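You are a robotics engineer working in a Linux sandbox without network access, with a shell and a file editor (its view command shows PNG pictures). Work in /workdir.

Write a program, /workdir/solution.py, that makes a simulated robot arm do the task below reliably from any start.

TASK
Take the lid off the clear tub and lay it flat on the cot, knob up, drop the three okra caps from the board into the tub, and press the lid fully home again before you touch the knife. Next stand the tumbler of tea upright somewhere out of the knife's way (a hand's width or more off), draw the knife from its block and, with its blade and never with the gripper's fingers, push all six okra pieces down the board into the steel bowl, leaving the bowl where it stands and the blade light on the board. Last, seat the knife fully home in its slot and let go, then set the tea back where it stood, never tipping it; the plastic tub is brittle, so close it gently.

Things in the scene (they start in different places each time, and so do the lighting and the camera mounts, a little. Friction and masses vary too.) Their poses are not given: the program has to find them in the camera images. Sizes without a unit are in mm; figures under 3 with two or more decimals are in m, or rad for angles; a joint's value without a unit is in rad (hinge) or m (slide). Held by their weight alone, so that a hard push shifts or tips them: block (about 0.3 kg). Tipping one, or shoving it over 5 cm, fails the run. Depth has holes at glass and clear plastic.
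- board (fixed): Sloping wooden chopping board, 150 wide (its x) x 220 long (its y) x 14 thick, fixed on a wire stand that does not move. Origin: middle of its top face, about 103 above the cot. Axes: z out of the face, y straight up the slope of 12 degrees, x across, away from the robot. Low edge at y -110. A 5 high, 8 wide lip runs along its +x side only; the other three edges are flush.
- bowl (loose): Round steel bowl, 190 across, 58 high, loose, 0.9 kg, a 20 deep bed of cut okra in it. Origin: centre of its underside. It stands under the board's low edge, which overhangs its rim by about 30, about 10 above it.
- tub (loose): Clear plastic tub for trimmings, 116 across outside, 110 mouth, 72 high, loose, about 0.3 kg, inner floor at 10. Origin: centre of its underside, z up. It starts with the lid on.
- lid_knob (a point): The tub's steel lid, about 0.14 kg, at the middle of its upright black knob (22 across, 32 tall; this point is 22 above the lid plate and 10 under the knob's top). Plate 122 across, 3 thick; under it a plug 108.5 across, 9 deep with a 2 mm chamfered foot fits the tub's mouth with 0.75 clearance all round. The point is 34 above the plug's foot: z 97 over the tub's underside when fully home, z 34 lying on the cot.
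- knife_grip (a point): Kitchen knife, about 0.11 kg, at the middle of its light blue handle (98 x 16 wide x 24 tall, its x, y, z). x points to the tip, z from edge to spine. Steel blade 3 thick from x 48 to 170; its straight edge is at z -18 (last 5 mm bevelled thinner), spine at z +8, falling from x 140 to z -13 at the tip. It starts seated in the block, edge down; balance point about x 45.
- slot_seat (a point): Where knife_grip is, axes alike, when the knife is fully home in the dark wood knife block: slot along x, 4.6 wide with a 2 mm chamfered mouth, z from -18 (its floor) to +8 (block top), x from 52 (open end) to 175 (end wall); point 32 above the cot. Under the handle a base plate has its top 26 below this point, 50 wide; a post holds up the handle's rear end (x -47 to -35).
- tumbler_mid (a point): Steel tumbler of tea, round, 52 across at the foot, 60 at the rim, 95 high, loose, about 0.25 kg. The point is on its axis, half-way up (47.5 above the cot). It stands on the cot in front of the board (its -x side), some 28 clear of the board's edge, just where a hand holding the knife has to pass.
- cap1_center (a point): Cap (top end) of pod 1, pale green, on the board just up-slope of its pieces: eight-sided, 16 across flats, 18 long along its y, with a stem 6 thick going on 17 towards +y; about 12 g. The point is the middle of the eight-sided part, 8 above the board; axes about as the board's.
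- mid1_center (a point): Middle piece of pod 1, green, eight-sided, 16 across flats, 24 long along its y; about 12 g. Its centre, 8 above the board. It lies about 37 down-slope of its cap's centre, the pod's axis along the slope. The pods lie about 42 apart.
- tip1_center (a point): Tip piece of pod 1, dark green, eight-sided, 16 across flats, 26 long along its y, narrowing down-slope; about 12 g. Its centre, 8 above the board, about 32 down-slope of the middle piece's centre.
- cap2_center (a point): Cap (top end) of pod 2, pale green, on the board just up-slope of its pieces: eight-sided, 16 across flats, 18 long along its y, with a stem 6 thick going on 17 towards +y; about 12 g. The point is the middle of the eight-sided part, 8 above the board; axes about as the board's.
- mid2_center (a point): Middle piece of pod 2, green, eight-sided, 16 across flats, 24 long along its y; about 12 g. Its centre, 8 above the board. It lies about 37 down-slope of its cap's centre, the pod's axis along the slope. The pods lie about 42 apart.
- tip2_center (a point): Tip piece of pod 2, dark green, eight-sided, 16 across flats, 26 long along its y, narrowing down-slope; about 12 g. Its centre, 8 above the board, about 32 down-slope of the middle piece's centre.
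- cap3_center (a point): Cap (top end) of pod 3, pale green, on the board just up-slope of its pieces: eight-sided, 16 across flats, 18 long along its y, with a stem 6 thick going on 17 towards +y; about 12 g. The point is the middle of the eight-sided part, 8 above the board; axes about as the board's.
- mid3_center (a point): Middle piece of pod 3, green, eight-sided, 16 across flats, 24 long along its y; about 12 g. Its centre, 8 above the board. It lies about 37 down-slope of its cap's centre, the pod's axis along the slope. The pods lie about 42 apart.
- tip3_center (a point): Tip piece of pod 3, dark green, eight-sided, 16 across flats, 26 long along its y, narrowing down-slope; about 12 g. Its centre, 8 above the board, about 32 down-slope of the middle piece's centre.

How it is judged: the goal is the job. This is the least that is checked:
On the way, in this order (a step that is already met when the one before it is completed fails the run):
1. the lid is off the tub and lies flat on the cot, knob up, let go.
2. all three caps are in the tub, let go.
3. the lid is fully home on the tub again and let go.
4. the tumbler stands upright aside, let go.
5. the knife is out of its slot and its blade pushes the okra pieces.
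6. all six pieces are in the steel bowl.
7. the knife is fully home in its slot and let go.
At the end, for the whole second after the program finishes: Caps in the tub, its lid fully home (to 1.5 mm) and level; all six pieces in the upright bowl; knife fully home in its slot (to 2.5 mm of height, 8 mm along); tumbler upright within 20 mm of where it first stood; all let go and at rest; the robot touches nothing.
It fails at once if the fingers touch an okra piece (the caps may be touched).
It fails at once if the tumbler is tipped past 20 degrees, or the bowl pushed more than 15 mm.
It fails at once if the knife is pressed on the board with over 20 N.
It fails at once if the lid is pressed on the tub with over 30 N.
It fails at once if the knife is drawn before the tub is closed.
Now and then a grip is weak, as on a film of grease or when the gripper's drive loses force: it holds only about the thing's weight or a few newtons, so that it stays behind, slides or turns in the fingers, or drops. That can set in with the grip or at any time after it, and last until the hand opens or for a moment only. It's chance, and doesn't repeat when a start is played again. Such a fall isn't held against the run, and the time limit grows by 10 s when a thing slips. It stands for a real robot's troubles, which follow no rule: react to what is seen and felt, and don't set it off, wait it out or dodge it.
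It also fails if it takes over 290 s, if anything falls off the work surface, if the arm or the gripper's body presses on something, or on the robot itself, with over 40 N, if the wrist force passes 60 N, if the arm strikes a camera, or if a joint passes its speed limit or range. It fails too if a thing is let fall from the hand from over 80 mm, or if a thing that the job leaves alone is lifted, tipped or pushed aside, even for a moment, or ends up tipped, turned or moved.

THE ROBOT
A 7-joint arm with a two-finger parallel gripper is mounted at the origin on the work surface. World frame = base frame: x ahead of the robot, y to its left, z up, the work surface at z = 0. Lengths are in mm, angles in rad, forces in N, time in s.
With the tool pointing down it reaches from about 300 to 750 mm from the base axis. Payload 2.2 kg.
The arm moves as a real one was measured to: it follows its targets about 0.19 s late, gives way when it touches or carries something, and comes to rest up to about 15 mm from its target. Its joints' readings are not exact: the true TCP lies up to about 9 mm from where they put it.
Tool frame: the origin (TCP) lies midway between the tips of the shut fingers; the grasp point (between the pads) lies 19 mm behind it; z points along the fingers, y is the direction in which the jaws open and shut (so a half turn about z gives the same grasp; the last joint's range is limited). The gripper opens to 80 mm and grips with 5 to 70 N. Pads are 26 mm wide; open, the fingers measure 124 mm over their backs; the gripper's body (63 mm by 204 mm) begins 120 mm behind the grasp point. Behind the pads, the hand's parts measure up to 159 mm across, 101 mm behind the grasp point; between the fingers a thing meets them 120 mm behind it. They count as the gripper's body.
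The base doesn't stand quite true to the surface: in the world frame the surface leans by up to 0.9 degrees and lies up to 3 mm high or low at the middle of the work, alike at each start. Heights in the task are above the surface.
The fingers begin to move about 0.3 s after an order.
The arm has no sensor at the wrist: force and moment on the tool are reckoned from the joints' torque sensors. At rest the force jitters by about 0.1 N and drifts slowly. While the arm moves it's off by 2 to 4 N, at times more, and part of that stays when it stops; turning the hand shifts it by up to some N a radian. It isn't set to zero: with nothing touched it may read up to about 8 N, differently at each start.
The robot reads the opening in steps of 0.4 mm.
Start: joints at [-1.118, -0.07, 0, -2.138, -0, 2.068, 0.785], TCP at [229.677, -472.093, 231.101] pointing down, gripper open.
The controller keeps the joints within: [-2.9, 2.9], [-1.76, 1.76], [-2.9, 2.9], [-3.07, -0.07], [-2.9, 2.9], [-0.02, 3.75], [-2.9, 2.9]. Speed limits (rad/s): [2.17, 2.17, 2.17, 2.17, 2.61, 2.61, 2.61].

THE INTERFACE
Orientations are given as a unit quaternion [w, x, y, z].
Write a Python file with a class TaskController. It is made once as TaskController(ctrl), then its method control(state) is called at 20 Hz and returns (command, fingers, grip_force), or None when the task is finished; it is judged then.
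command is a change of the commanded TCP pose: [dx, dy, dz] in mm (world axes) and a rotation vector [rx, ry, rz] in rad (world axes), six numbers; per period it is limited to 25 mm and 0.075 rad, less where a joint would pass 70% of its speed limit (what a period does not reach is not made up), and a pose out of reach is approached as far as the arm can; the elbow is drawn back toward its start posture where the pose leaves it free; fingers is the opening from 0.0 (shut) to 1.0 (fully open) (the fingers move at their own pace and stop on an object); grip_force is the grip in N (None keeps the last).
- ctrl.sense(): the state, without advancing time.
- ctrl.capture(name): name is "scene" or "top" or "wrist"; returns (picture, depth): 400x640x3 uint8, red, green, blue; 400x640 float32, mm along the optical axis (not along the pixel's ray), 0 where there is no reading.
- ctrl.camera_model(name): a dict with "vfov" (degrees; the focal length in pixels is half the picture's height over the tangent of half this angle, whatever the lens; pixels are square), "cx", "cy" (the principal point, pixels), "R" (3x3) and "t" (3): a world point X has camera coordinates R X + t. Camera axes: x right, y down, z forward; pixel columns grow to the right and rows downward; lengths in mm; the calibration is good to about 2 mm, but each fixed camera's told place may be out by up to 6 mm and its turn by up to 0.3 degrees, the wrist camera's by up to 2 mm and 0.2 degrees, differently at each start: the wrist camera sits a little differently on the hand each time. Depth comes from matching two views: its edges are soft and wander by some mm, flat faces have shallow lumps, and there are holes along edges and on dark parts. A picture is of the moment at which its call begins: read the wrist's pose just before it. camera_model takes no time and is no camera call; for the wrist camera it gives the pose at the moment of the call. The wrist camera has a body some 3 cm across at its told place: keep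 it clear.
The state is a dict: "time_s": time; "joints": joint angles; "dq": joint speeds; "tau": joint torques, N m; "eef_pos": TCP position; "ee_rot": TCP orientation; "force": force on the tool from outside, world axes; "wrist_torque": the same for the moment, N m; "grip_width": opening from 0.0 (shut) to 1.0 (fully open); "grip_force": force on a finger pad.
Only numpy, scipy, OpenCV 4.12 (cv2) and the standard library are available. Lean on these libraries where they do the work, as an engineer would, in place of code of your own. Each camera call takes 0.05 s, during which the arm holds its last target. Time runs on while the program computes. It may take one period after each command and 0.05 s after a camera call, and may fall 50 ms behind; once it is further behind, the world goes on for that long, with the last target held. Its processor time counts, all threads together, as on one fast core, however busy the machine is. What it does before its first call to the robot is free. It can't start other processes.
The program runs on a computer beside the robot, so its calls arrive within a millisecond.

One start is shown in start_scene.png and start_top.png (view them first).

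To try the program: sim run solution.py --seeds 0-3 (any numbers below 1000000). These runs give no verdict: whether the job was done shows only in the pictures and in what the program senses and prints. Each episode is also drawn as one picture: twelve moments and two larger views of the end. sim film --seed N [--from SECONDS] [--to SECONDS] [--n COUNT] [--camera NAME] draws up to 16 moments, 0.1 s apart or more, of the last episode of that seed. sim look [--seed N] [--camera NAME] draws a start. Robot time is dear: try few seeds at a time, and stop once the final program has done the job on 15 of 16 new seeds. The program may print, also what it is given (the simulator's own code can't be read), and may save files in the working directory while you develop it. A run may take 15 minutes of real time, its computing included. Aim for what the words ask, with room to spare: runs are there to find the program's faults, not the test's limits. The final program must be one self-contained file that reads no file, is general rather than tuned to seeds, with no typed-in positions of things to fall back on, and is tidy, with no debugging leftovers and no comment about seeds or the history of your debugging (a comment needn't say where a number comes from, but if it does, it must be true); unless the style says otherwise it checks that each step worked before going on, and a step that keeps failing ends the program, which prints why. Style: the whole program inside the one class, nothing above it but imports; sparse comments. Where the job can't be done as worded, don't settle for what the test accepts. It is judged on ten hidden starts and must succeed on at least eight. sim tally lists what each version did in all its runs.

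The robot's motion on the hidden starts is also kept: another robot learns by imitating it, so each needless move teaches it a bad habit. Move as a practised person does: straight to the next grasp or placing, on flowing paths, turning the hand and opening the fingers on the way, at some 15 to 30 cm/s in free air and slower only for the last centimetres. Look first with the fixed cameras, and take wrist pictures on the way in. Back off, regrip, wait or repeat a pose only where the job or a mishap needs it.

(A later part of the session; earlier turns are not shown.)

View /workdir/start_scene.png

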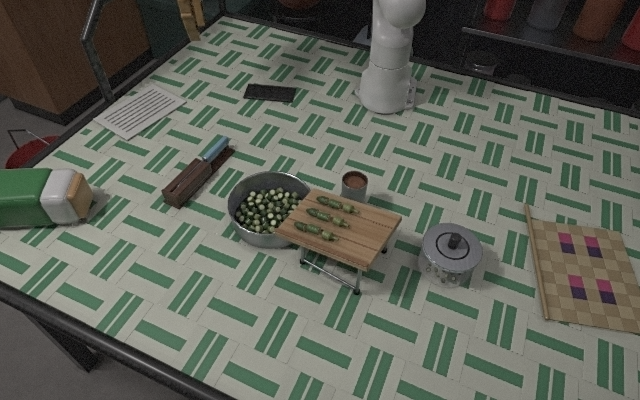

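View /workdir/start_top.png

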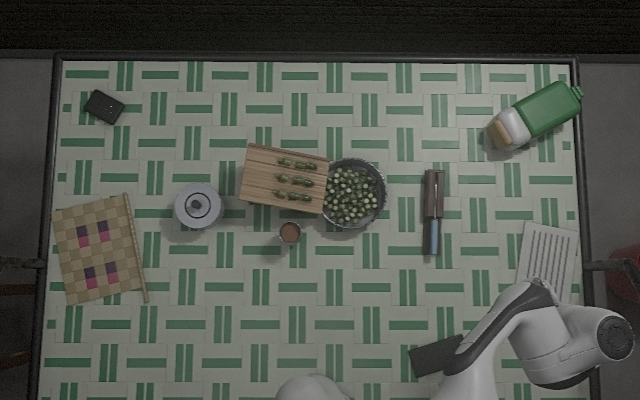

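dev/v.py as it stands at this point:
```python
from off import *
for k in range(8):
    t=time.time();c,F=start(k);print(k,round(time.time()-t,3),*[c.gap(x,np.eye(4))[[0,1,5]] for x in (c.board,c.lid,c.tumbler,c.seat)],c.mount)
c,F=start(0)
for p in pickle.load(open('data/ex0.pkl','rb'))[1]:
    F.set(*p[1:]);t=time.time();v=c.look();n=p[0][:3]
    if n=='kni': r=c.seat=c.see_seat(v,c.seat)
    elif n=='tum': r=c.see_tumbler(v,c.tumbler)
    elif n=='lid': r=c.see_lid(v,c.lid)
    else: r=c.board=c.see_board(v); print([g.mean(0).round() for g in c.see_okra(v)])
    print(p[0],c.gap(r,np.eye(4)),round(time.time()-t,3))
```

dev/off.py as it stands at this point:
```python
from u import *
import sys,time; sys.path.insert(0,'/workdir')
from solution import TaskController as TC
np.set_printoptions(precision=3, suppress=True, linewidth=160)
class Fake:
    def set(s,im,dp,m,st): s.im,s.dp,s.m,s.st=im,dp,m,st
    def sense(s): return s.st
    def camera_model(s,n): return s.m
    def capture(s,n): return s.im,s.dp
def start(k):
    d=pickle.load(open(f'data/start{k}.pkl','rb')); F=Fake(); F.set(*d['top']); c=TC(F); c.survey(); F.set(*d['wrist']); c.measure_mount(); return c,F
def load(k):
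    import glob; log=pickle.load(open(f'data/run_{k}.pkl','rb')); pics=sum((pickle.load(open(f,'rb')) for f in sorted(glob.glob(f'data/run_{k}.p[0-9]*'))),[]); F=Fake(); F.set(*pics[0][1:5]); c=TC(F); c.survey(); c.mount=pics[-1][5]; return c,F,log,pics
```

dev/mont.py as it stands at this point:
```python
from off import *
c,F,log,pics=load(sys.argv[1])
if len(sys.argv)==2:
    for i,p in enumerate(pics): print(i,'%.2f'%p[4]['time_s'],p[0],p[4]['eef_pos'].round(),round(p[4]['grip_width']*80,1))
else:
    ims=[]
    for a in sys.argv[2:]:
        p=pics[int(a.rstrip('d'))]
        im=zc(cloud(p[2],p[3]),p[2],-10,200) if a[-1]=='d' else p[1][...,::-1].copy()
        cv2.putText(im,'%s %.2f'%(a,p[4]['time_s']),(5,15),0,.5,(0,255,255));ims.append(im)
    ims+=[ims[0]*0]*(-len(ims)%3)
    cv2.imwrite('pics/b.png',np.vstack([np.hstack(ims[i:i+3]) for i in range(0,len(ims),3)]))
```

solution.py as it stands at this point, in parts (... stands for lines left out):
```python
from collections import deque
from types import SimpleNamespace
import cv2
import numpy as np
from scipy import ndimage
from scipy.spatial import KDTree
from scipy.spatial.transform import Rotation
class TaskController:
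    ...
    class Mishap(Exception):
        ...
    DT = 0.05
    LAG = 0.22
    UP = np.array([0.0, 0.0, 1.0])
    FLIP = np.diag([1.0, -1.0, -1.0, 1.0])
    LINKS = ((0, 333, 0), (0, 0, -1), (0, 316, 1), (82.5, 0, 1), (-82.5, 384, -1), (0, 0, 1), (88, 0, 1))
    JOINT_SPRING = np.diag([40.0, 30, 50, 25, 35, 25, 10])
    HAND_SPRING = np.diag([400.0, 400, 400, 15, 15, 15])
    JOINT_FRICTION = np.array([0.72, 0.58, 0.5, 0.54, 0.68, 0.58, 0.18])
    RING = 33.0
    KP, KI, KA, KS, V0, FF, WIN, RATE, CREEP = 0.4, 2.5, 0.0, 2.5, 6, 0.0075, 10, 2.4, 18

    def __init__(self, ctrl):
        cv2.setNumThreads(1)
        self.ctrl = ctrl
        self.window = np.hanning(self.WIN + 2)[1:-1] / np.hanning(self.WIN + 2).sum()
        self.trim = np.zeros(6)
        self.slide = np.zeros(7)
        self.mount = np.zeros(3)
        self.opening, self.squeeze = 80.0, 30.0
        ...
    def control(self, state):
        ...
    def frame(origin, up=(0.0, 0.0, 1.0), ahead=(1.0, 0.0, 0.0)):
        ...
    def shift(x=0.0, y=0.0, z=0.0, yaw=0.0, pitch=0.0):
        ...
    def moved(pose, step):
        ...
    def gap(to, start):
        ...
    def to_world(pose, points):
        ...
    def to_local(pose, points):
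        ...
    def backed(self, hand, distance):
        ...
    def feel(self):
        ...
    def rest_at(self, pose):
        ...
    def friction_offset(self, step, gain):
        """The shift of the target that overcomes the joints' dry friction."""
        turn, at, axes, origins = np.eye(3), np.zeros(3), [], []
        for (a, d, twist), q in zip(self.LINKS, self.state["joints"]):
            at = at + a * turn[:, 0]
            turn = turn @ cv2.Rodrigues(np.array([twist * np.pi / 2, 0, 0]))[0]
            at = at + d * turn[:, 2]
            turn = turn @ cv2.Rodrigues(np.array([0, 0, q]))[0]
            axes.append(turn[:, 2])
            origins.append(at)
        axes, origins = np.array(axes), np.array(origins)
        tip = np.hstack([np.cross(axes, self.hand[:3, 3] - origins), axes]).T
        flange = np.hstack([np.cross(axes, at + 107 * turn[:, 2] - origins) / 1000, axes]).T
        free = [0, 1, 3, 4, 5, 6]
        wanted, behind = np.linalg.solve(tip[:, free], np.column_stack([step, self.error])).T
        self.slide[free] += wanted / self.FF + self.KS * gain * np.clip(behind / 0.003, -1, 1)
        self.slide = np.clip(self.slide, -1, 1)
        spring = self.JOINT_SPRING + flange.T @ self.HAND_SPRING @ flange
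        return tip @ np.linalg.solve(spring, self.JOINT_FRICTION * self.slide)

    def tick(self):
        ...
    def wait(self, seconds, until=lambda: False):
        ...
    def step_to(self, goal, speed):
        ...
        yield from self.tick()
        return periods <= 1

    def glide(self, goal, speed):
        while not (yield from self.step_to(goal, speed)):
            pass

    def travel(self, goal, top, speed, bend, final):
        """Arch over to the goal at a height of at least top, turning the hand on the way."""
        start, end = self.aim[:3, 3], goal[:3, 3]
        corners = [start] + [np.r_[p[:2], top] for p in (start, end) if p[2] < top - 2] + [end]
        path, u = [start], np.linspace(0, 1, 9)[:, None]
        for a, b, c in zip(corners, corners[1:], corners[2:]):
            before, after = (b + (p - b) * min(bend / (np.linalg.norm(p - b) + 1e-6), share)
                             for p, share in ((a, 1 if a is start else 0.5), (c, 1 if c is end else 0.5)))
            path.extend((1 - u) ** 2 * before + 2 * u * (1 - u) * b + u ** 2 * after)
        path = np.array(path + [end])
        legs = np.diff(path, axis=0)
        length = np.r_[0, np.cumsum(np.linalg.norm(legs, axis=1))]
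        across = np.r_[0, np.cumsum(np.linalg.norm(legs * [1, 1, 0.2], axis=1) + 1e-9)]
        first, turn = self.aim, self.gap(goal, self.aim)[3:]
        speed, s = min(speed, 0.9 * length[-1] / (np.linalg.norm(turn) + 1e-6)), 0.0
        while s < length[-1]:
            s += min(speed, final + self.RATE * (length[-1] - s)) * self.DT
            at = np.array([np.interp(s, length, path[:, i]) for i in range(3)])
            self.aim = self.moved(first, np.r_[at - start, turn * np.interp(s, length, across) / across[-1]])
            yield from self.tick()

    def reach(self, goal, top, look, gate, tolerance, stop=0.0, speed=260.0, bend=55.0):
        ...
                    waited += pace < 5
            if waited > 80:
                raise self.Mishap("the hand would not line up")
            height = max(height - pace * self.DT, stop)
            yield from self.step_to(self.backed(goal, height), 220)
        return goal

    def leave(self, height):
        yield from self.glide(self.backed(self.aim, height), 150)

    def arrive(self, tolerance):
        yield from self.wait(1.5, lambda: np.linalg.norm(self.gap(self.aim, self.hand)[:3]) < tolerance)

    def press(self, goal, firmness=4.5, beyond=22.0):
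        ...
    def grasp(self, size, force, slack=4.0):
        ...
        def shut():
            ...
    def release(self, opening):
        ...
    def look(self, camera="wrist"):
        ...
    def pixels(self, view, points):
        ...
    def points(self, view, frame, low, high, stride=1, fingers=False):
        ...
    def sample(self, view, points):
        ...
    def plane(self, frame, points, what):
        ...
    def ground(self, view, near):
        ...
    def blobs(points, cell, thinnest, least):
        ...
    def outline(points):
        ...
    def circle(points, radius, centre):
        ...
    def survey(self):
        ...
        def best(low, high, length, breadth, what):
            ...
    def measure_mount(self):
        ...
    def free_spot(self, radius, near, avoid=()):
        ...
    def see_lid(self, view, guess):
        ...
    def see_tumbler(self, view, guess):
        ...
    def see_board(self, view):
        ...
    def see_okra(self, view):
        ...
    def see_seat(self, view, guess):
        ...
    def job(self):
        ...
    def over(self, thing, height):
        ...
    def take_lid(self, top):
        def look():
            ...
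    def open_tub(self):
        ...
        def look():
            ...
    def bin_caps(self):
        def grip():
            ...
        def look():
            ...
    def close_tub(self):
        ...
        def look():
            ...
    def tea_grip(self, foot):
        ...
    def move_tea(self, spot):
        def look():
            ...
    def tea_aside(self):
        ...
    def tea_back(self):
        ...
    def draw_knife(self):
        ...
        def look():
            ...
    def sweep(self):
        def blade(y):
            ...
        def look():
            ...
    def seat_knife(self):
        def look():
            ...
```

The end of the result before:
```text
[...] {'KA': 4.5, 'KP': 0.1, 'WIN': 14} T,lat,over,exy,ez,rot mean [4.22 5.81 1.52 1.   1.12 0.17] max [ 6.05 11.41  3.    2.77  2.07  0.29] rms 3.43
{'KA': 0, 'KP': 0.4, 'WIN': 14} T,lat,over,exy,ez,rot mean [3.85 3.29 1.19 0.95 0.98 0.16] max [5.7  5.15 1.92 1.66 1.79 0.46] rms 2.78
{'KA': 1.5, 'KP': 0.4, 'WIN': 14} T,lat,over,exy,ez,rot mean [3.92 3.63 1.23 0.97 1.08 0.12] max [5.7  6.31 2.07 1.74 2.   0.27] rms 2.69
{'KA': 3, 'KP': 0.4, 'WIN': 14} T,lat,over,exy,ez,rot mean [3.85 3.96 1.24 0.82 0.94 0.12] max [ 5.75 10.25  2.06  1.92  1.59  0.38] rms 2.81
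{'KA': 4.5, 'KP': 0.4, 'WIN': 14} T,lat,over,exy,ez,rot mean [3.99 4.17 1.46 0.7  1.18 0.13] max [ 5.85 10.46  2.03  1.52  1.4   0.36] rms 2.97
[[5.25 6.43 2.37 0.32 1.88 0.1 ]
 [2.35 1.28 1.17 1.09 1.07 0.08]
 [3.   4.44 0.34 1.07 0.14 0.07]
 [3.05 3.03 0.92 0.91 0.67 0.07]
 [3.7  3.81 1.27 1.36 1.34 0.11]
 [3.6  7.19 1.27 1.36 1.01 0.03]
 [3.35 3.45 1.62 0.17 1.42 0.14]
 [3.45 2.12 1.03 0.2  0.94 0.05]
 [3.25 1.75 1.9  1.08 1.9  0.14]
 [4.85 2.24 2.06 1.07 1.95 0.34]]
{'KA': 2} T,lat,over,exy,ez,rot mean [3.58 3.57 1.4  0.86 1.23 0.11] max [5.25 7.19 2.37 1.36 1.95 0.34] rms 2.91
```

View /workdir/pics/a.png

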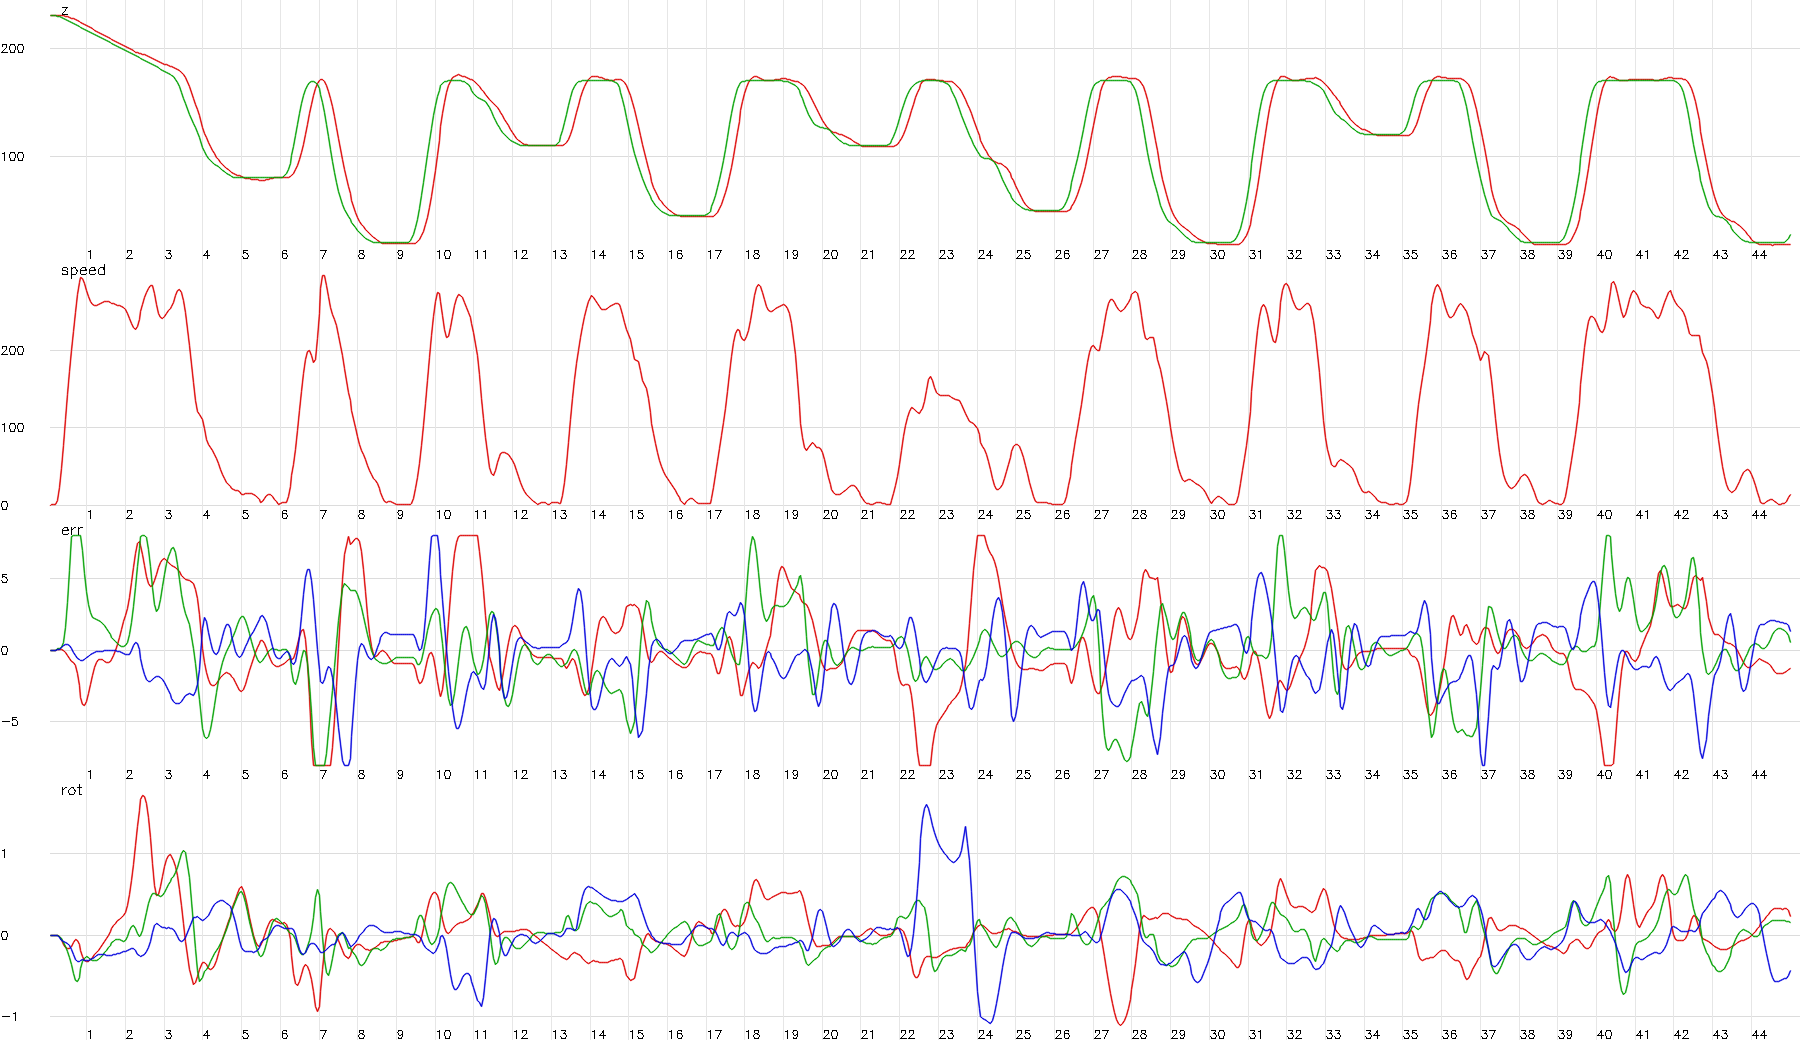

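```bash
cd /workdir; python3 - <<'E'
s=open('solution.py').read()
a=s.index("    def travel(");b=s.index("    def leave(")
s=s[:a]+'''    def arch(self, goal, top, straight, bend):
        """A path from the aim up to the height top, across, and down the goal's axis, with round corners."""
        start, end = self.aim[:3, 3], goal[:3, 3]
        above = end - goal[:3, 2] * max(straight, top - end[2])
        corners = [start, np.r_[start[:2], top], above, end] if start[2] < top - 2 else [start, above, end]
        path, u = [start], np.linspace(0, 1, 9)[:, None]
        for a, b, c in zip(corners, corners[1:], corners[2:]):
            before, after = (b + (p - b) * min(bend / (np.linalg.norm(p - b) + 1e-6), share)
                             for p, share in ((a, 1 if a is start else 0.5), (c, 0.5)))
            path.extend((1 - u) ** 2 * before + 2 * u * (1 - u) * b + u ** 2 * after)
        return np.array(path + [end])

    def reach(self, goal, top, look, gate, tolerance, stop=0.0, speed=260.0, bend=55.0):
        """Arch over to stop short of the goal, which look() renews. Pass the gate height only if lined up."""
        path = self.arch(goal, top, gate + self.STR, bend)
        legs = np.diff(path, axis=0)
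        length = np.r_[0, np.cumsum(np.linalg.norm(legs, axis=1))]
        across = np.r_[0, np.cumsum(np.linalg.norm(legs * [1, 1, 0.2], axis=1)[:-1]), 0]
        across[-1] = across[-2]
        first, planned, turn = self.aim, goal, self.gap(goal, self.aim)[3:]
        speed = min(speed, 1.0 * across[-1] / (np.linalg.norm(turn) + 1e-6))
        pictures = [gate + 130, gate + 70, gate + 30] if look else []
        left, waited, fix = length[-1], 0, np.zeros(6)
        while left > stop:
            off = self.gap(goal, self.hand)
            distance, above = np.linalg.norm(off[:3]), off[:3] @ goal[:3, 2]
            if pictures and distance < pictures[0] and left < gate + 100:
                pictures = [p for p in pictures if p <= distance]
                goal = look()
            change = self.gap(goal, planned) - fix
            fix += change / max(1, np.linalg.norm(change[:3]) / 4, np.linalg.norm(change[3:]) / 0.03)
            pace = min(speed, self.CREEP + self.RATE * (left - stop))
            astray = np.linalg.norm(off[:3] - above * goal[:3, 2]) + 120 * np.linalg.norm(off[3:])
            allowed = tolerance + waited / 20 + self.CONE * (above - gate)
            if above > gate and left < gate + 25 and astray > allowed:
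                pace *= np.clip((left - gate) / 25, 0, 1)
                waited += 1
            if waited > 100:
                raise self.Mishap("the hand would not line up")
            left = max(left - pace * self.DT, stop)
            at = np.array([np.interp(length[-1] - left, length, path[:, i]) for i in range(3)])
            share = np.interp(length[-1] - left, length, across) / across[-1]
            self.aim = self.moved(self.moved(first, np.r_[at - path[0], turn * share]), fix)
            yield from self.tick()
        self.aim = self.backed(goal, stop)
        return goal

'''+s[b:]
s=s.replace("    RING = 33.0\n","    RING = 33.0\n    STR, CONE, TAU, KV = 45, 0.3, 0.14, 1\n    JOINT_DAMPING = np.diag([4.0, 6, 5, 5, 3, 2, 1])\n    HAND_DAMPING = np.diag([37.0, 37, 37, 2, 2, 2])\n")
s=s.replace("        return tip @ np.linalg.solve(spring, self.JOINT_FRICTION * self.slide)","""        damping = self.JOINT_DAMPING + flange.T @ self.HAND_DAMPING @ flange
        rates = np.linalg.pinv(tip) @ step / self.DT
        drag = self.KV * (damping - self.TAU * spring) @ rates
        return tip @ np.linalg.solve(spring, self.JOINT_FRICTION * self.slide + drag)""")
s=s.replace("0.4, 2.5, 0.0, 2.5, 6","0.4, 2.5, 1.5, 2.5, 6")
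open('solution.py','w').write(s)
E
export OMP_NUM_THREADS=1; python3 dev/loop.py "[dict(KV=0),dict(TAU=.1),dict(TAU=.12),dict(TAU=.14),dict(TAU=.12,KS=1),dict(TAU=.12,KS=5),dict(TAU=.12,KI=1.5,KS=4),dict(TAU=.12,KI=3.5),dict(TAU=.12,V0=3),dict(TAU=.12,FF=.003),dict(TAU=.12,KP=.6),dict(TAU=.12,WIN=8)]"; python3 dev/loop.py "[dict(TAU=.12)]"
```

View /workdir/pics/a.png

```text
{'KV': 0} T,lat,over,exy,ez,rot mean [3.49 3.36 1.22 0.93 1.   0.14] max [5.45 6.85 2.39 1.86 1.4  0.27] rms 2.97
{'TAU': 0.1} T,lat,over,exy,ez,rot mean [3.44 2.64 0.91 0.81 0.68 0.15] max [5.35 5.75 2.46 1.74 1.6  0.31] rms 2.32
{'TAU': 0.12} T,lat,over,exy,ez,rot mean [3.47 3.33 1.34 0.84 1.04 0.16] max [5.4  8.01 2.46 2.17 1.34 0.35] rms 3.37
{'TAU': 0.14} T,lat,over,exy,ez,rot mean [3.52 4.28 1.84 1.07 1.58 0.19] max [ 5.55 10.17  2.68  2.13  2.49  0.47] rms 4.53
{'TAU': 0.12, 'KS': 1} T,lat,over,exy,ez,rot mean [3.5  3.41 1.46 0.81 0.92 0.12] max [5.6  8.03 2.94 2.03 1.31 0.3 ] rms 3.35
{'TAU': 0.12, 'KS': 5} T,lat,over,exy,ez,rot mean [3.45 3.46 1.19 1.1  0.78 0.2 ] max [5.25 7.95 1.84 1.92 1.44 0.4 ] rms 3.37
{'TAU': 0.12, 'KI': 1.5, 'KS': 4} T,lat,over,exy,ez,rot mean [3.49 2.84 1.16 0.74 0.74 0.19] max [5.6  6.44 2.21 1.55 1.05 0.3 ] rms 3.46
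{'TAU': 0.12, 'KI': 3.5} T,lat,over,exy,ez,rot mean [3.57 3.96 1.46 1.09 1.15 0.18] max [5.35 8.94 2.38 2.67 2.35 0.34] rms 3.31
{'TAU': 0.12, 'V0': 3} T,lat,over,exy,ez,rot mean [3.45 2.67 1.17 0.79 0.89 0.11] max [5.25 4.45 2.52 2.04 2.36 0.29] rms 3.59
{'TAU': 0.12, 'FF': 0.003} T,lat,over,exy,ez,rot mean [3.4  3.16 1.35 0.87 1.11 0.17] max [5.4  7.67 2.53 2.27 2.04 0.32] rms 3.42
{'TAU': 0.12, 'KP': 0.6} T,lat,over,exy,ez,rot mean [3.41 3.3  1.48 0.65 1.2  0.14] max [5.35 7.2  2.32 1.25 2.06 0.35] rms 3.15
{'TAU': 0.12, 'WIN': 8} T,lat,over,exy,ez,rot mean [3.34 3.57 1.43 0.87 1.16 0.17] max [5.4  8.17 2.58 2.22 2.   0.37] rms 3.50
[[5.4  8.01 2.46 0.66 1.33 0.12]
 [2.35 1.35 1.07 0.6  1.05 0.21]
 [2.85 4.21 1.54 1.22 1.34 0.07]
 [3.   5.1  1.06 2.17 0.8  0.35]
 [3.15 1.03 1.34 0.24 1.07 0.11]
 [3.2  4.07 0.82 0.81 0.82 0.12]
 [3.1  2.61 1.26 0.87 1.04 0.2 ]
 [3.15 1.91 1.09 0.41 1.08 0.06]
 [3.1  2.16 0.65 0.17 0.55 0.15]
 [5.4  2.89 2.08 1.24 1.29 0.25]]
{'TAU': 0.12} T,lat,over,exy,ez,rot mean [3.47 3.33 1.34 0.84 1.04 0.16] max [5.4  8.01 2.46 2.17 1.34 0.35] rms 3.37
```

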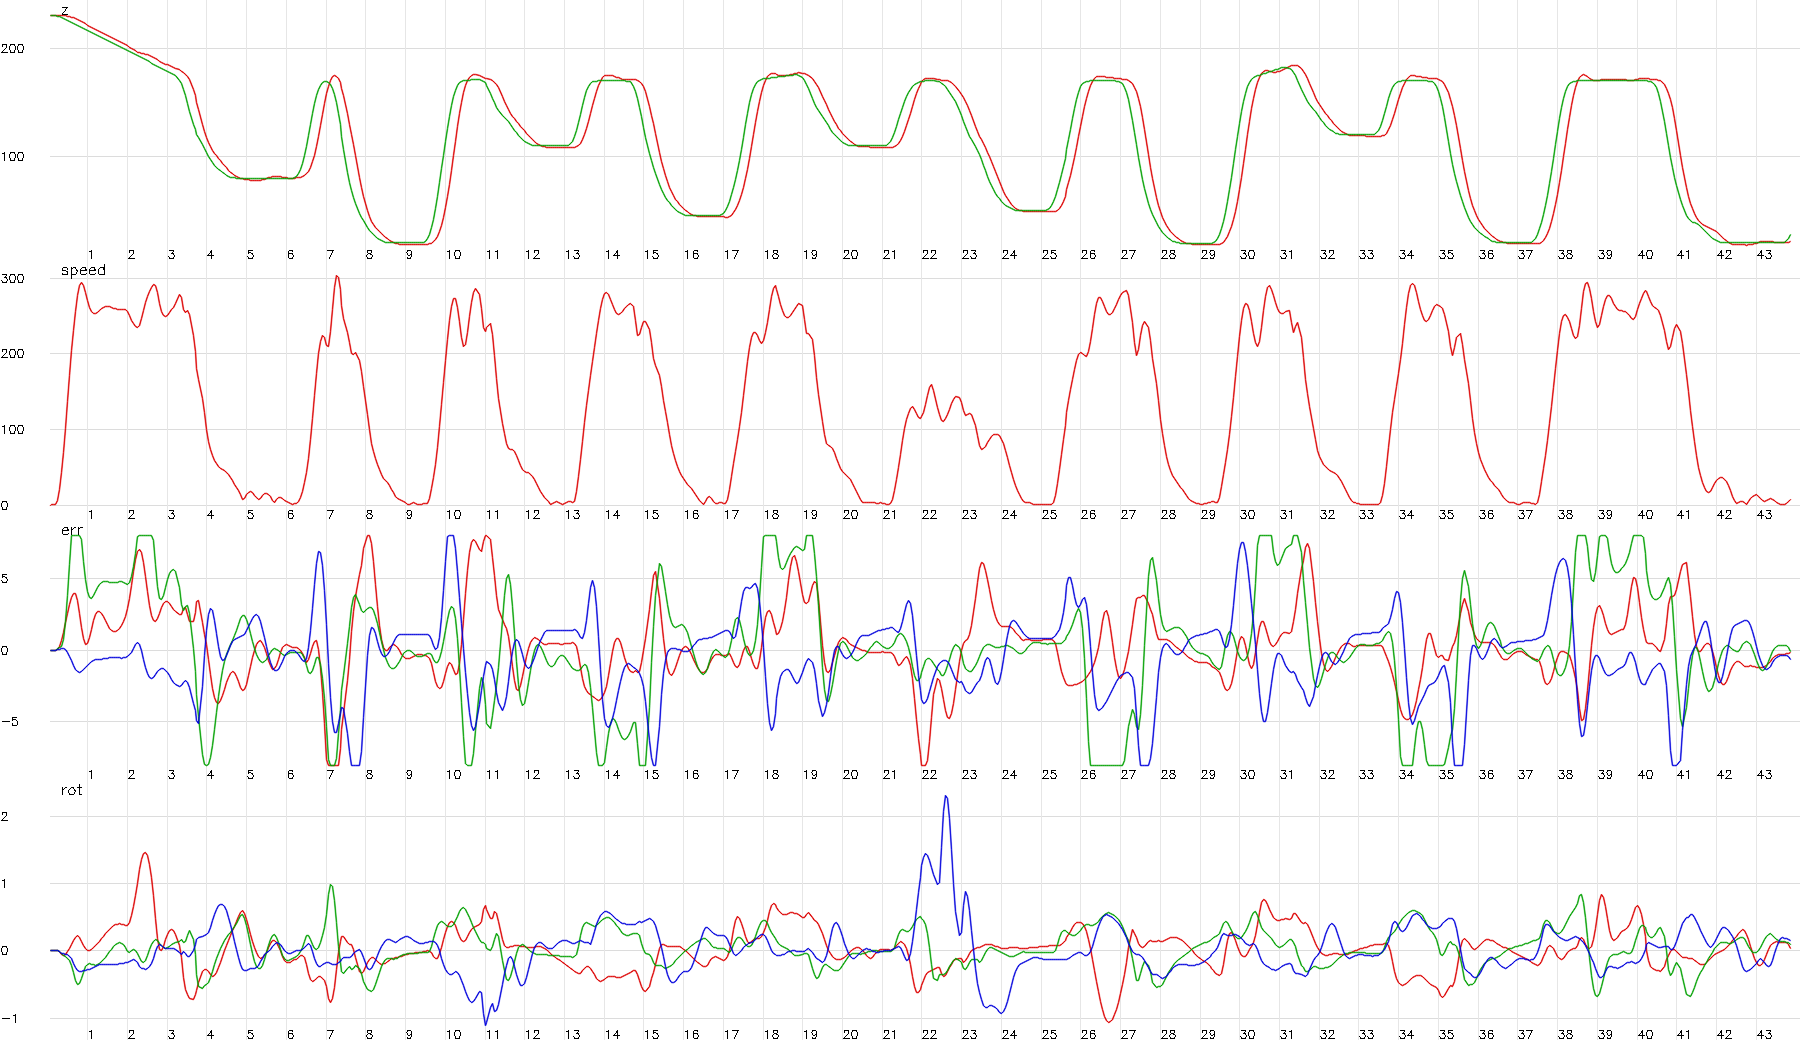

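```bash
cd /workdir; export OMP_NUM_THREADS=1; python3 dev/loop.py "[dict(TAU=t,V0=v,KI=ki,KS=ks,KA=ka) for t in (.075,.09) for v in (3,5) for ki,ks in ((1.5,4),(2.2,3)) for ka in (1.5,3)]"
```

```bash
cd /workdir; cat > dev/v.py <<'E'
from off import *
c,F,log,pics=load(1)
for i in (9,10,11,16,23):
    F.set(*pics[i][1:5]);v=c.look();c.board=c.see_board(v);print(i,c.gap(c.board,np.eye(4)))
    P,C=c.points(v,c.board,(-80,-118,9),(80,112,24));g=(C[:,1]>1.02*C[:,0])&(C[:,1]>1.2*C[:,2]);P,C=P[g],C[g]
    for m in c.blobs(P,1.25,7.5,90): k=np.median(C[m],0);print('  ',P[m].mean(0).round(),np.ptp(P[m],axis=0).round(),k,(k[0]/k[1]).round(2))
rows=[]
for k in range(8):
    c,F=start(k);d=pickle.load(open(f'data/start{k}.pkl','rb'));r=[]
    for n in('top','scene'):
        F.set(*d[n]);v=c.look(n);cot=c.plane(np.eye(4),c.points(v,np.eye(4),(250,-450,-40),(800,450,30),3)[0],'')
        B=c.board.copy();B[2,3]=103+c.to_world(cot,[*B[:2,3],0])[2]
        grid=np.moveaxis(np.mgrid[-90:91,-130:131,12:13][...,0],0,-1).astype(float)
        im=c.sample(v,c.to_world(B,grid));b=cv2.GaussianBlur(im,(0,0),2)
        r+=[im[...,::-1],np.repeat(np.clip((b[...,0]/b[...,1]-.6)*400,0,255)[...,None],3,2)]
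    rows.append(np.hstack(r))
cv2.imwrite('pics/b.png',cv2.resize(np.vstack(rows),None,fx=1.3,fy=1.3))
E
python3 dev/v.py
```

View /workdir/pics/b.png

```text
{'TAU': 0.075, 'V0': 3, 'KI': 1.5, 'KS': 4, 'KA': 1.5} T,lat,over,exy,ez,rot mean [3.48 2.23 0.31 0.54 0.26 0.13] max [5.45 4.09 2.07 1.07 1.43 0.26] rms 1.53
{'TAU': 0.075, 'V0': 3, 'KI': 1.5, 'KS': 4, 'KA': 3} T,lat,over,exy,ez,rot mean [3.5  2.32 0.52 0.49 0.33 0.11] max [5.2  5.02 2.15 1.18 1.38 0.2 ] rms 1.69
{'TAU': 0.075, 'V0': 3, 'KI': 2.2, 'KS': 3, 'KA': 1.5} T,lat,over,exy,ez,rot mean [3.5  2.33 0.32 0.67 0.26 0.11] max [5.45 4.29 2.24 1.65 1.4  0.19] rms 1.54
{'TAU': 0.075, 'V0': 3, 'KI': 2.2, 'KS': 3, 'KA': 3} T,lat,over,exy,ez,rot mean [3.51 2.34 0.61 0.63 0.39 0.12] max [5.55 5.27 2.27 1.56 1.45 0.3 ] rms 1.70
{'TAU': 0.075, 'V0': 5, 'KI': 1.5, 'KS': 4, 'KA': 1.5} T,lat,over,exy,ez,rot mean [3.48 2.2  0.4  0.56 0.26 0.13] max [5.45 4.15 2.15 1.27 1.39 0.27] rms 1.52
{'TAU': 0.075, 'V0': 5, 'KI': 1.5, 'KS': 4, 'KA': 3} T,lat,over,exy,ez,rot mean [3.55 2.23 0.55 0.63 0.35 0.13] max [5.5  5.08 2.16 1.66 1.39 0.27] rms 1.67
{'TAU': 0.075, 'V0': 5, 'KI': 2.2, 'KS': 3, 'KA': 1.5} T,lat,over,exy,ez,rot mean [3.49 2.23 0.42 0.6  0.25 0.12] max [5.45 4.26 2.29 1.67 1.3  0.21] rms 1.52
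{'TAU': 0.075, 'V0': 5, 'KI': 2.2, 'KS': 3, 'KA': 3} T,lat,over,exy,ez,rot mean [3.56 2.31 0.63 0.68 0.39 0.11] max [5.55 5.16 2.32 1.47 1.35 0.21] rms 1.69
{'TAU': 0.09, 'V0': 3, 'KI': 1.5, 'KS': 4, 'KA': 1.5} T,lat,over,exy,ez,rot mean [3.47 2.24 0.55 0.54 0.34 0.12] max [5.35 4.11 1.99 1.08 1.15 0.21] rms 1.95
{'TAU': 0.09, 'V0': 3, 'KI': 1.5, 'KS': 4, 'KA': 3} T,lat,over,exy,ez,rot mean [3.54 2.33 0.69 0.52 0.42 0.12] max [5.45 4.97 2.05 1.25 1.05 0.27] rms 2.05
{'TAU': 0.09, 'V0': 3, 'KI': 2.2, 'KS': 3, 'KA': 1.5} T,lat,over,exy,ez,rot mean [3.48 2.34 0.58 0.61 0.35 0.11] max [5.4  4.16 2.15 1.69 1.46 0.21] rms 1.96
{'TAU': 0.09, 'V0': 3, 'KI': 2.2, 'KS': 3, 'KA': 3} T,lat,over,exy,ez,rot mean [3.5  2.41 0.84 0.63 0.6  0.11] max [5.45 5.11 2.22 1.38 1.54 0.31] rms 2.07
{'TAU': 0.09, 'V0': 5, 'KI': 1.5, 'KS': 4, 'KA': 1.5} T,lat,over,exy,ez,rot mean [3.45 2.23 0.62 0.62 0.39 0.14] max [5.3  3.86 1.95 1.04 0.98 0.25] rms 1.91
{'TAU': 0.09, 'V0': 5, 'KI': 1.5, 'KS': 4, 'KA': 3} T,lat,over,exy,ez,rot mean [3.53 2.32 0.78 0.59 0.52 0.13] max [5.4  4.75 1.97 1.88 0.84 0.24] rms 2.02
{'TAU': 0.09, 'V0': 5, 'KI': 2.2, 'KS': 3, 'KA': 1.5} T,lat,over,exy,ez,rot mean [3.47 2.29 0.66 0.71 0.41 0.12] max [5.4  3.9  2.21 1.44 1.31 0.29] rms 1.90
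{'TAU': 0.09, 'V0': 5, 'KI': 2.2, 'KS': 3, 'KA': 3} T,lat,over,exy,ez,rot mean [3.54 2.48 0.9  0.64 0.69 0.12] max [5.45 4.67 2.27 1.87 1.42 0.24] rms 2.02
```

```text
9 [609.348  83.101 106.862   0.184   0.      0.132]
   [-46. -32.  15.] [13. 25.  8.] [ 94. 107.  75.] 0.88
   [-43. -63.  15.] [13. 20.  8.] [81.5 89.5 66. ] 0.91
   [ -5. -61.  14.] [13. 24.  8.] [77. 88. 62.] 0.88
   [ -4. -32.  15.] [13. 23.  9.] [ 91. 107.  73.] 0.85
   [-5.  5. 15.] [11. 17. 15.] [113. 121.  84.] 0.93
   [ 39. -63.  14.] [13. 23.  8.] [70.5 82.  58. ] 0.86
   [ 40. -34.  15.] [15. 25.  8.] [ 90. 108.  74.] 0.83
   [40.  1. 15.] [13. 17.  8.] [120. 127.  88.] 0.94
10 [609.07   82.61  107.187   0.184  -0.002   0.14 ]
   [-46. -32.  15.] [14. 23.  9.] [ 94. 106.  73.] 0.89
   [-45.   3.  15.] [11. 17.  6.] [117. 123.  87.] 0.95
   [-43. -62.  15.] [13. 22.  9.] [80. 89. 65.] 0.9
   [-5.  6. 15.] [12. 18.  8.] [116. 122.  85.] 0.95
   [ -4. -60.  15.] [12. 19.  8.] [66. 71. 51.] 0.93
   [ -4. -31.  15.] [14. 23.  8.] [85. 99. 67.] 0.86
   [ 39. -63.  15.] [13. 23.  8.] [59.  65.5 47. ] 0.9
   [ 40. -33.  15.] [14. 24.  8.] [ 83. 100.  67.] 0.83
   [41.  2. 15.] [13. 18.  8.] [120. 127.  88.] 0.94
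11 [609.172  83.521 107.437   0.185  -0.002   0.132]
   [-45. -32.  15.] [15. 24.  9.] [ 96.5 109.   76. ] 0.89
   [-45.   3.  15.] [12. 16.  7.] [119. 125.  89.] 0.95
   [-42. -62.  15.] [13. 21.  9.] [84. 93. 68.] 0.9
   [ -3. -32.  15.] [13. 24.  9.] [80. 93. 63.] 0.86
   [-5.  6. 15.] [11. 19.  7.] [115. 122.  84.] 0.94
   [ -3. -61.  15.] [11. 22.  6.] [63.  68.  48.5] 0.93
   [ 39. -62.  14.] [14. 22.  8.] [59. 67. 47.] 0.88
   [ 40. -33.  15.] [15. 24.  8.] [72. 86. 57.] 0.84
   [41.  2. 15.] [13. 18.  8.] [124. 132.  92.] 0.94
16 [609.334  83.275 107.382   0.185  -0.004   0.131]
   [-45.   2.  15.] [11. 15.  6.] [122.5 128.   93. ] 0.96
   [-42. -62.  15.] [12. 18.  9.] [85. 92. 69.] 0.92
   [ -4. -61.  15.] [12. 19.  7.] [82.5 90.  65. ] 0.92
   [ -3. -32.  15.] [13. 24.  8.] [ 94. 105.  73.] 0.9
   [-4.  6. 15.] [11. 16.  6.] [115.  121.5  85. ] 0.95
   [ 40. -62.  15.] [12. 20.  8.] [66. 72. 52.] 0.92
   [ 41. -34.  15.] [14. 23.  9.] [ 88.  104.   70.5] 0.85
   [42.  3. 15.] [12. 19.  9.] [118. 126.  88.] 0.94
23 [607.76   83.002 107.343   0.183  -0.007   0.162]
   [-42. -60.  15.] [12. 18.  6.] [91. 97. 75.] 0.94
   [-43.   6.  16.] [ 9. 14.  3.] [131. 136. 101.] 0.96
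   [ -3. -59.  15.] [13. 20.  8.] [86.  94.  69.5] 0.91
   [ -1. -30.  15.] [15. 23.  7.] [ 96. 108.  76.] 0.89
   [ 40. -63.  15.] [13. 22.  8.] [81. 89. 65.] 0.91
   [ 42. -34.  15.] [14. 24.  8.] [ 93. 107.  74.] 0.87
   [45.  2. 15.] [12. 17.  7.] [115. 121.  85.] 0.95
[ WARN:0@0.913] global loadsave.cpp:1063 imwrite_ Unsupported depth image for selected encoder is fallbacked to CV_8U.
```

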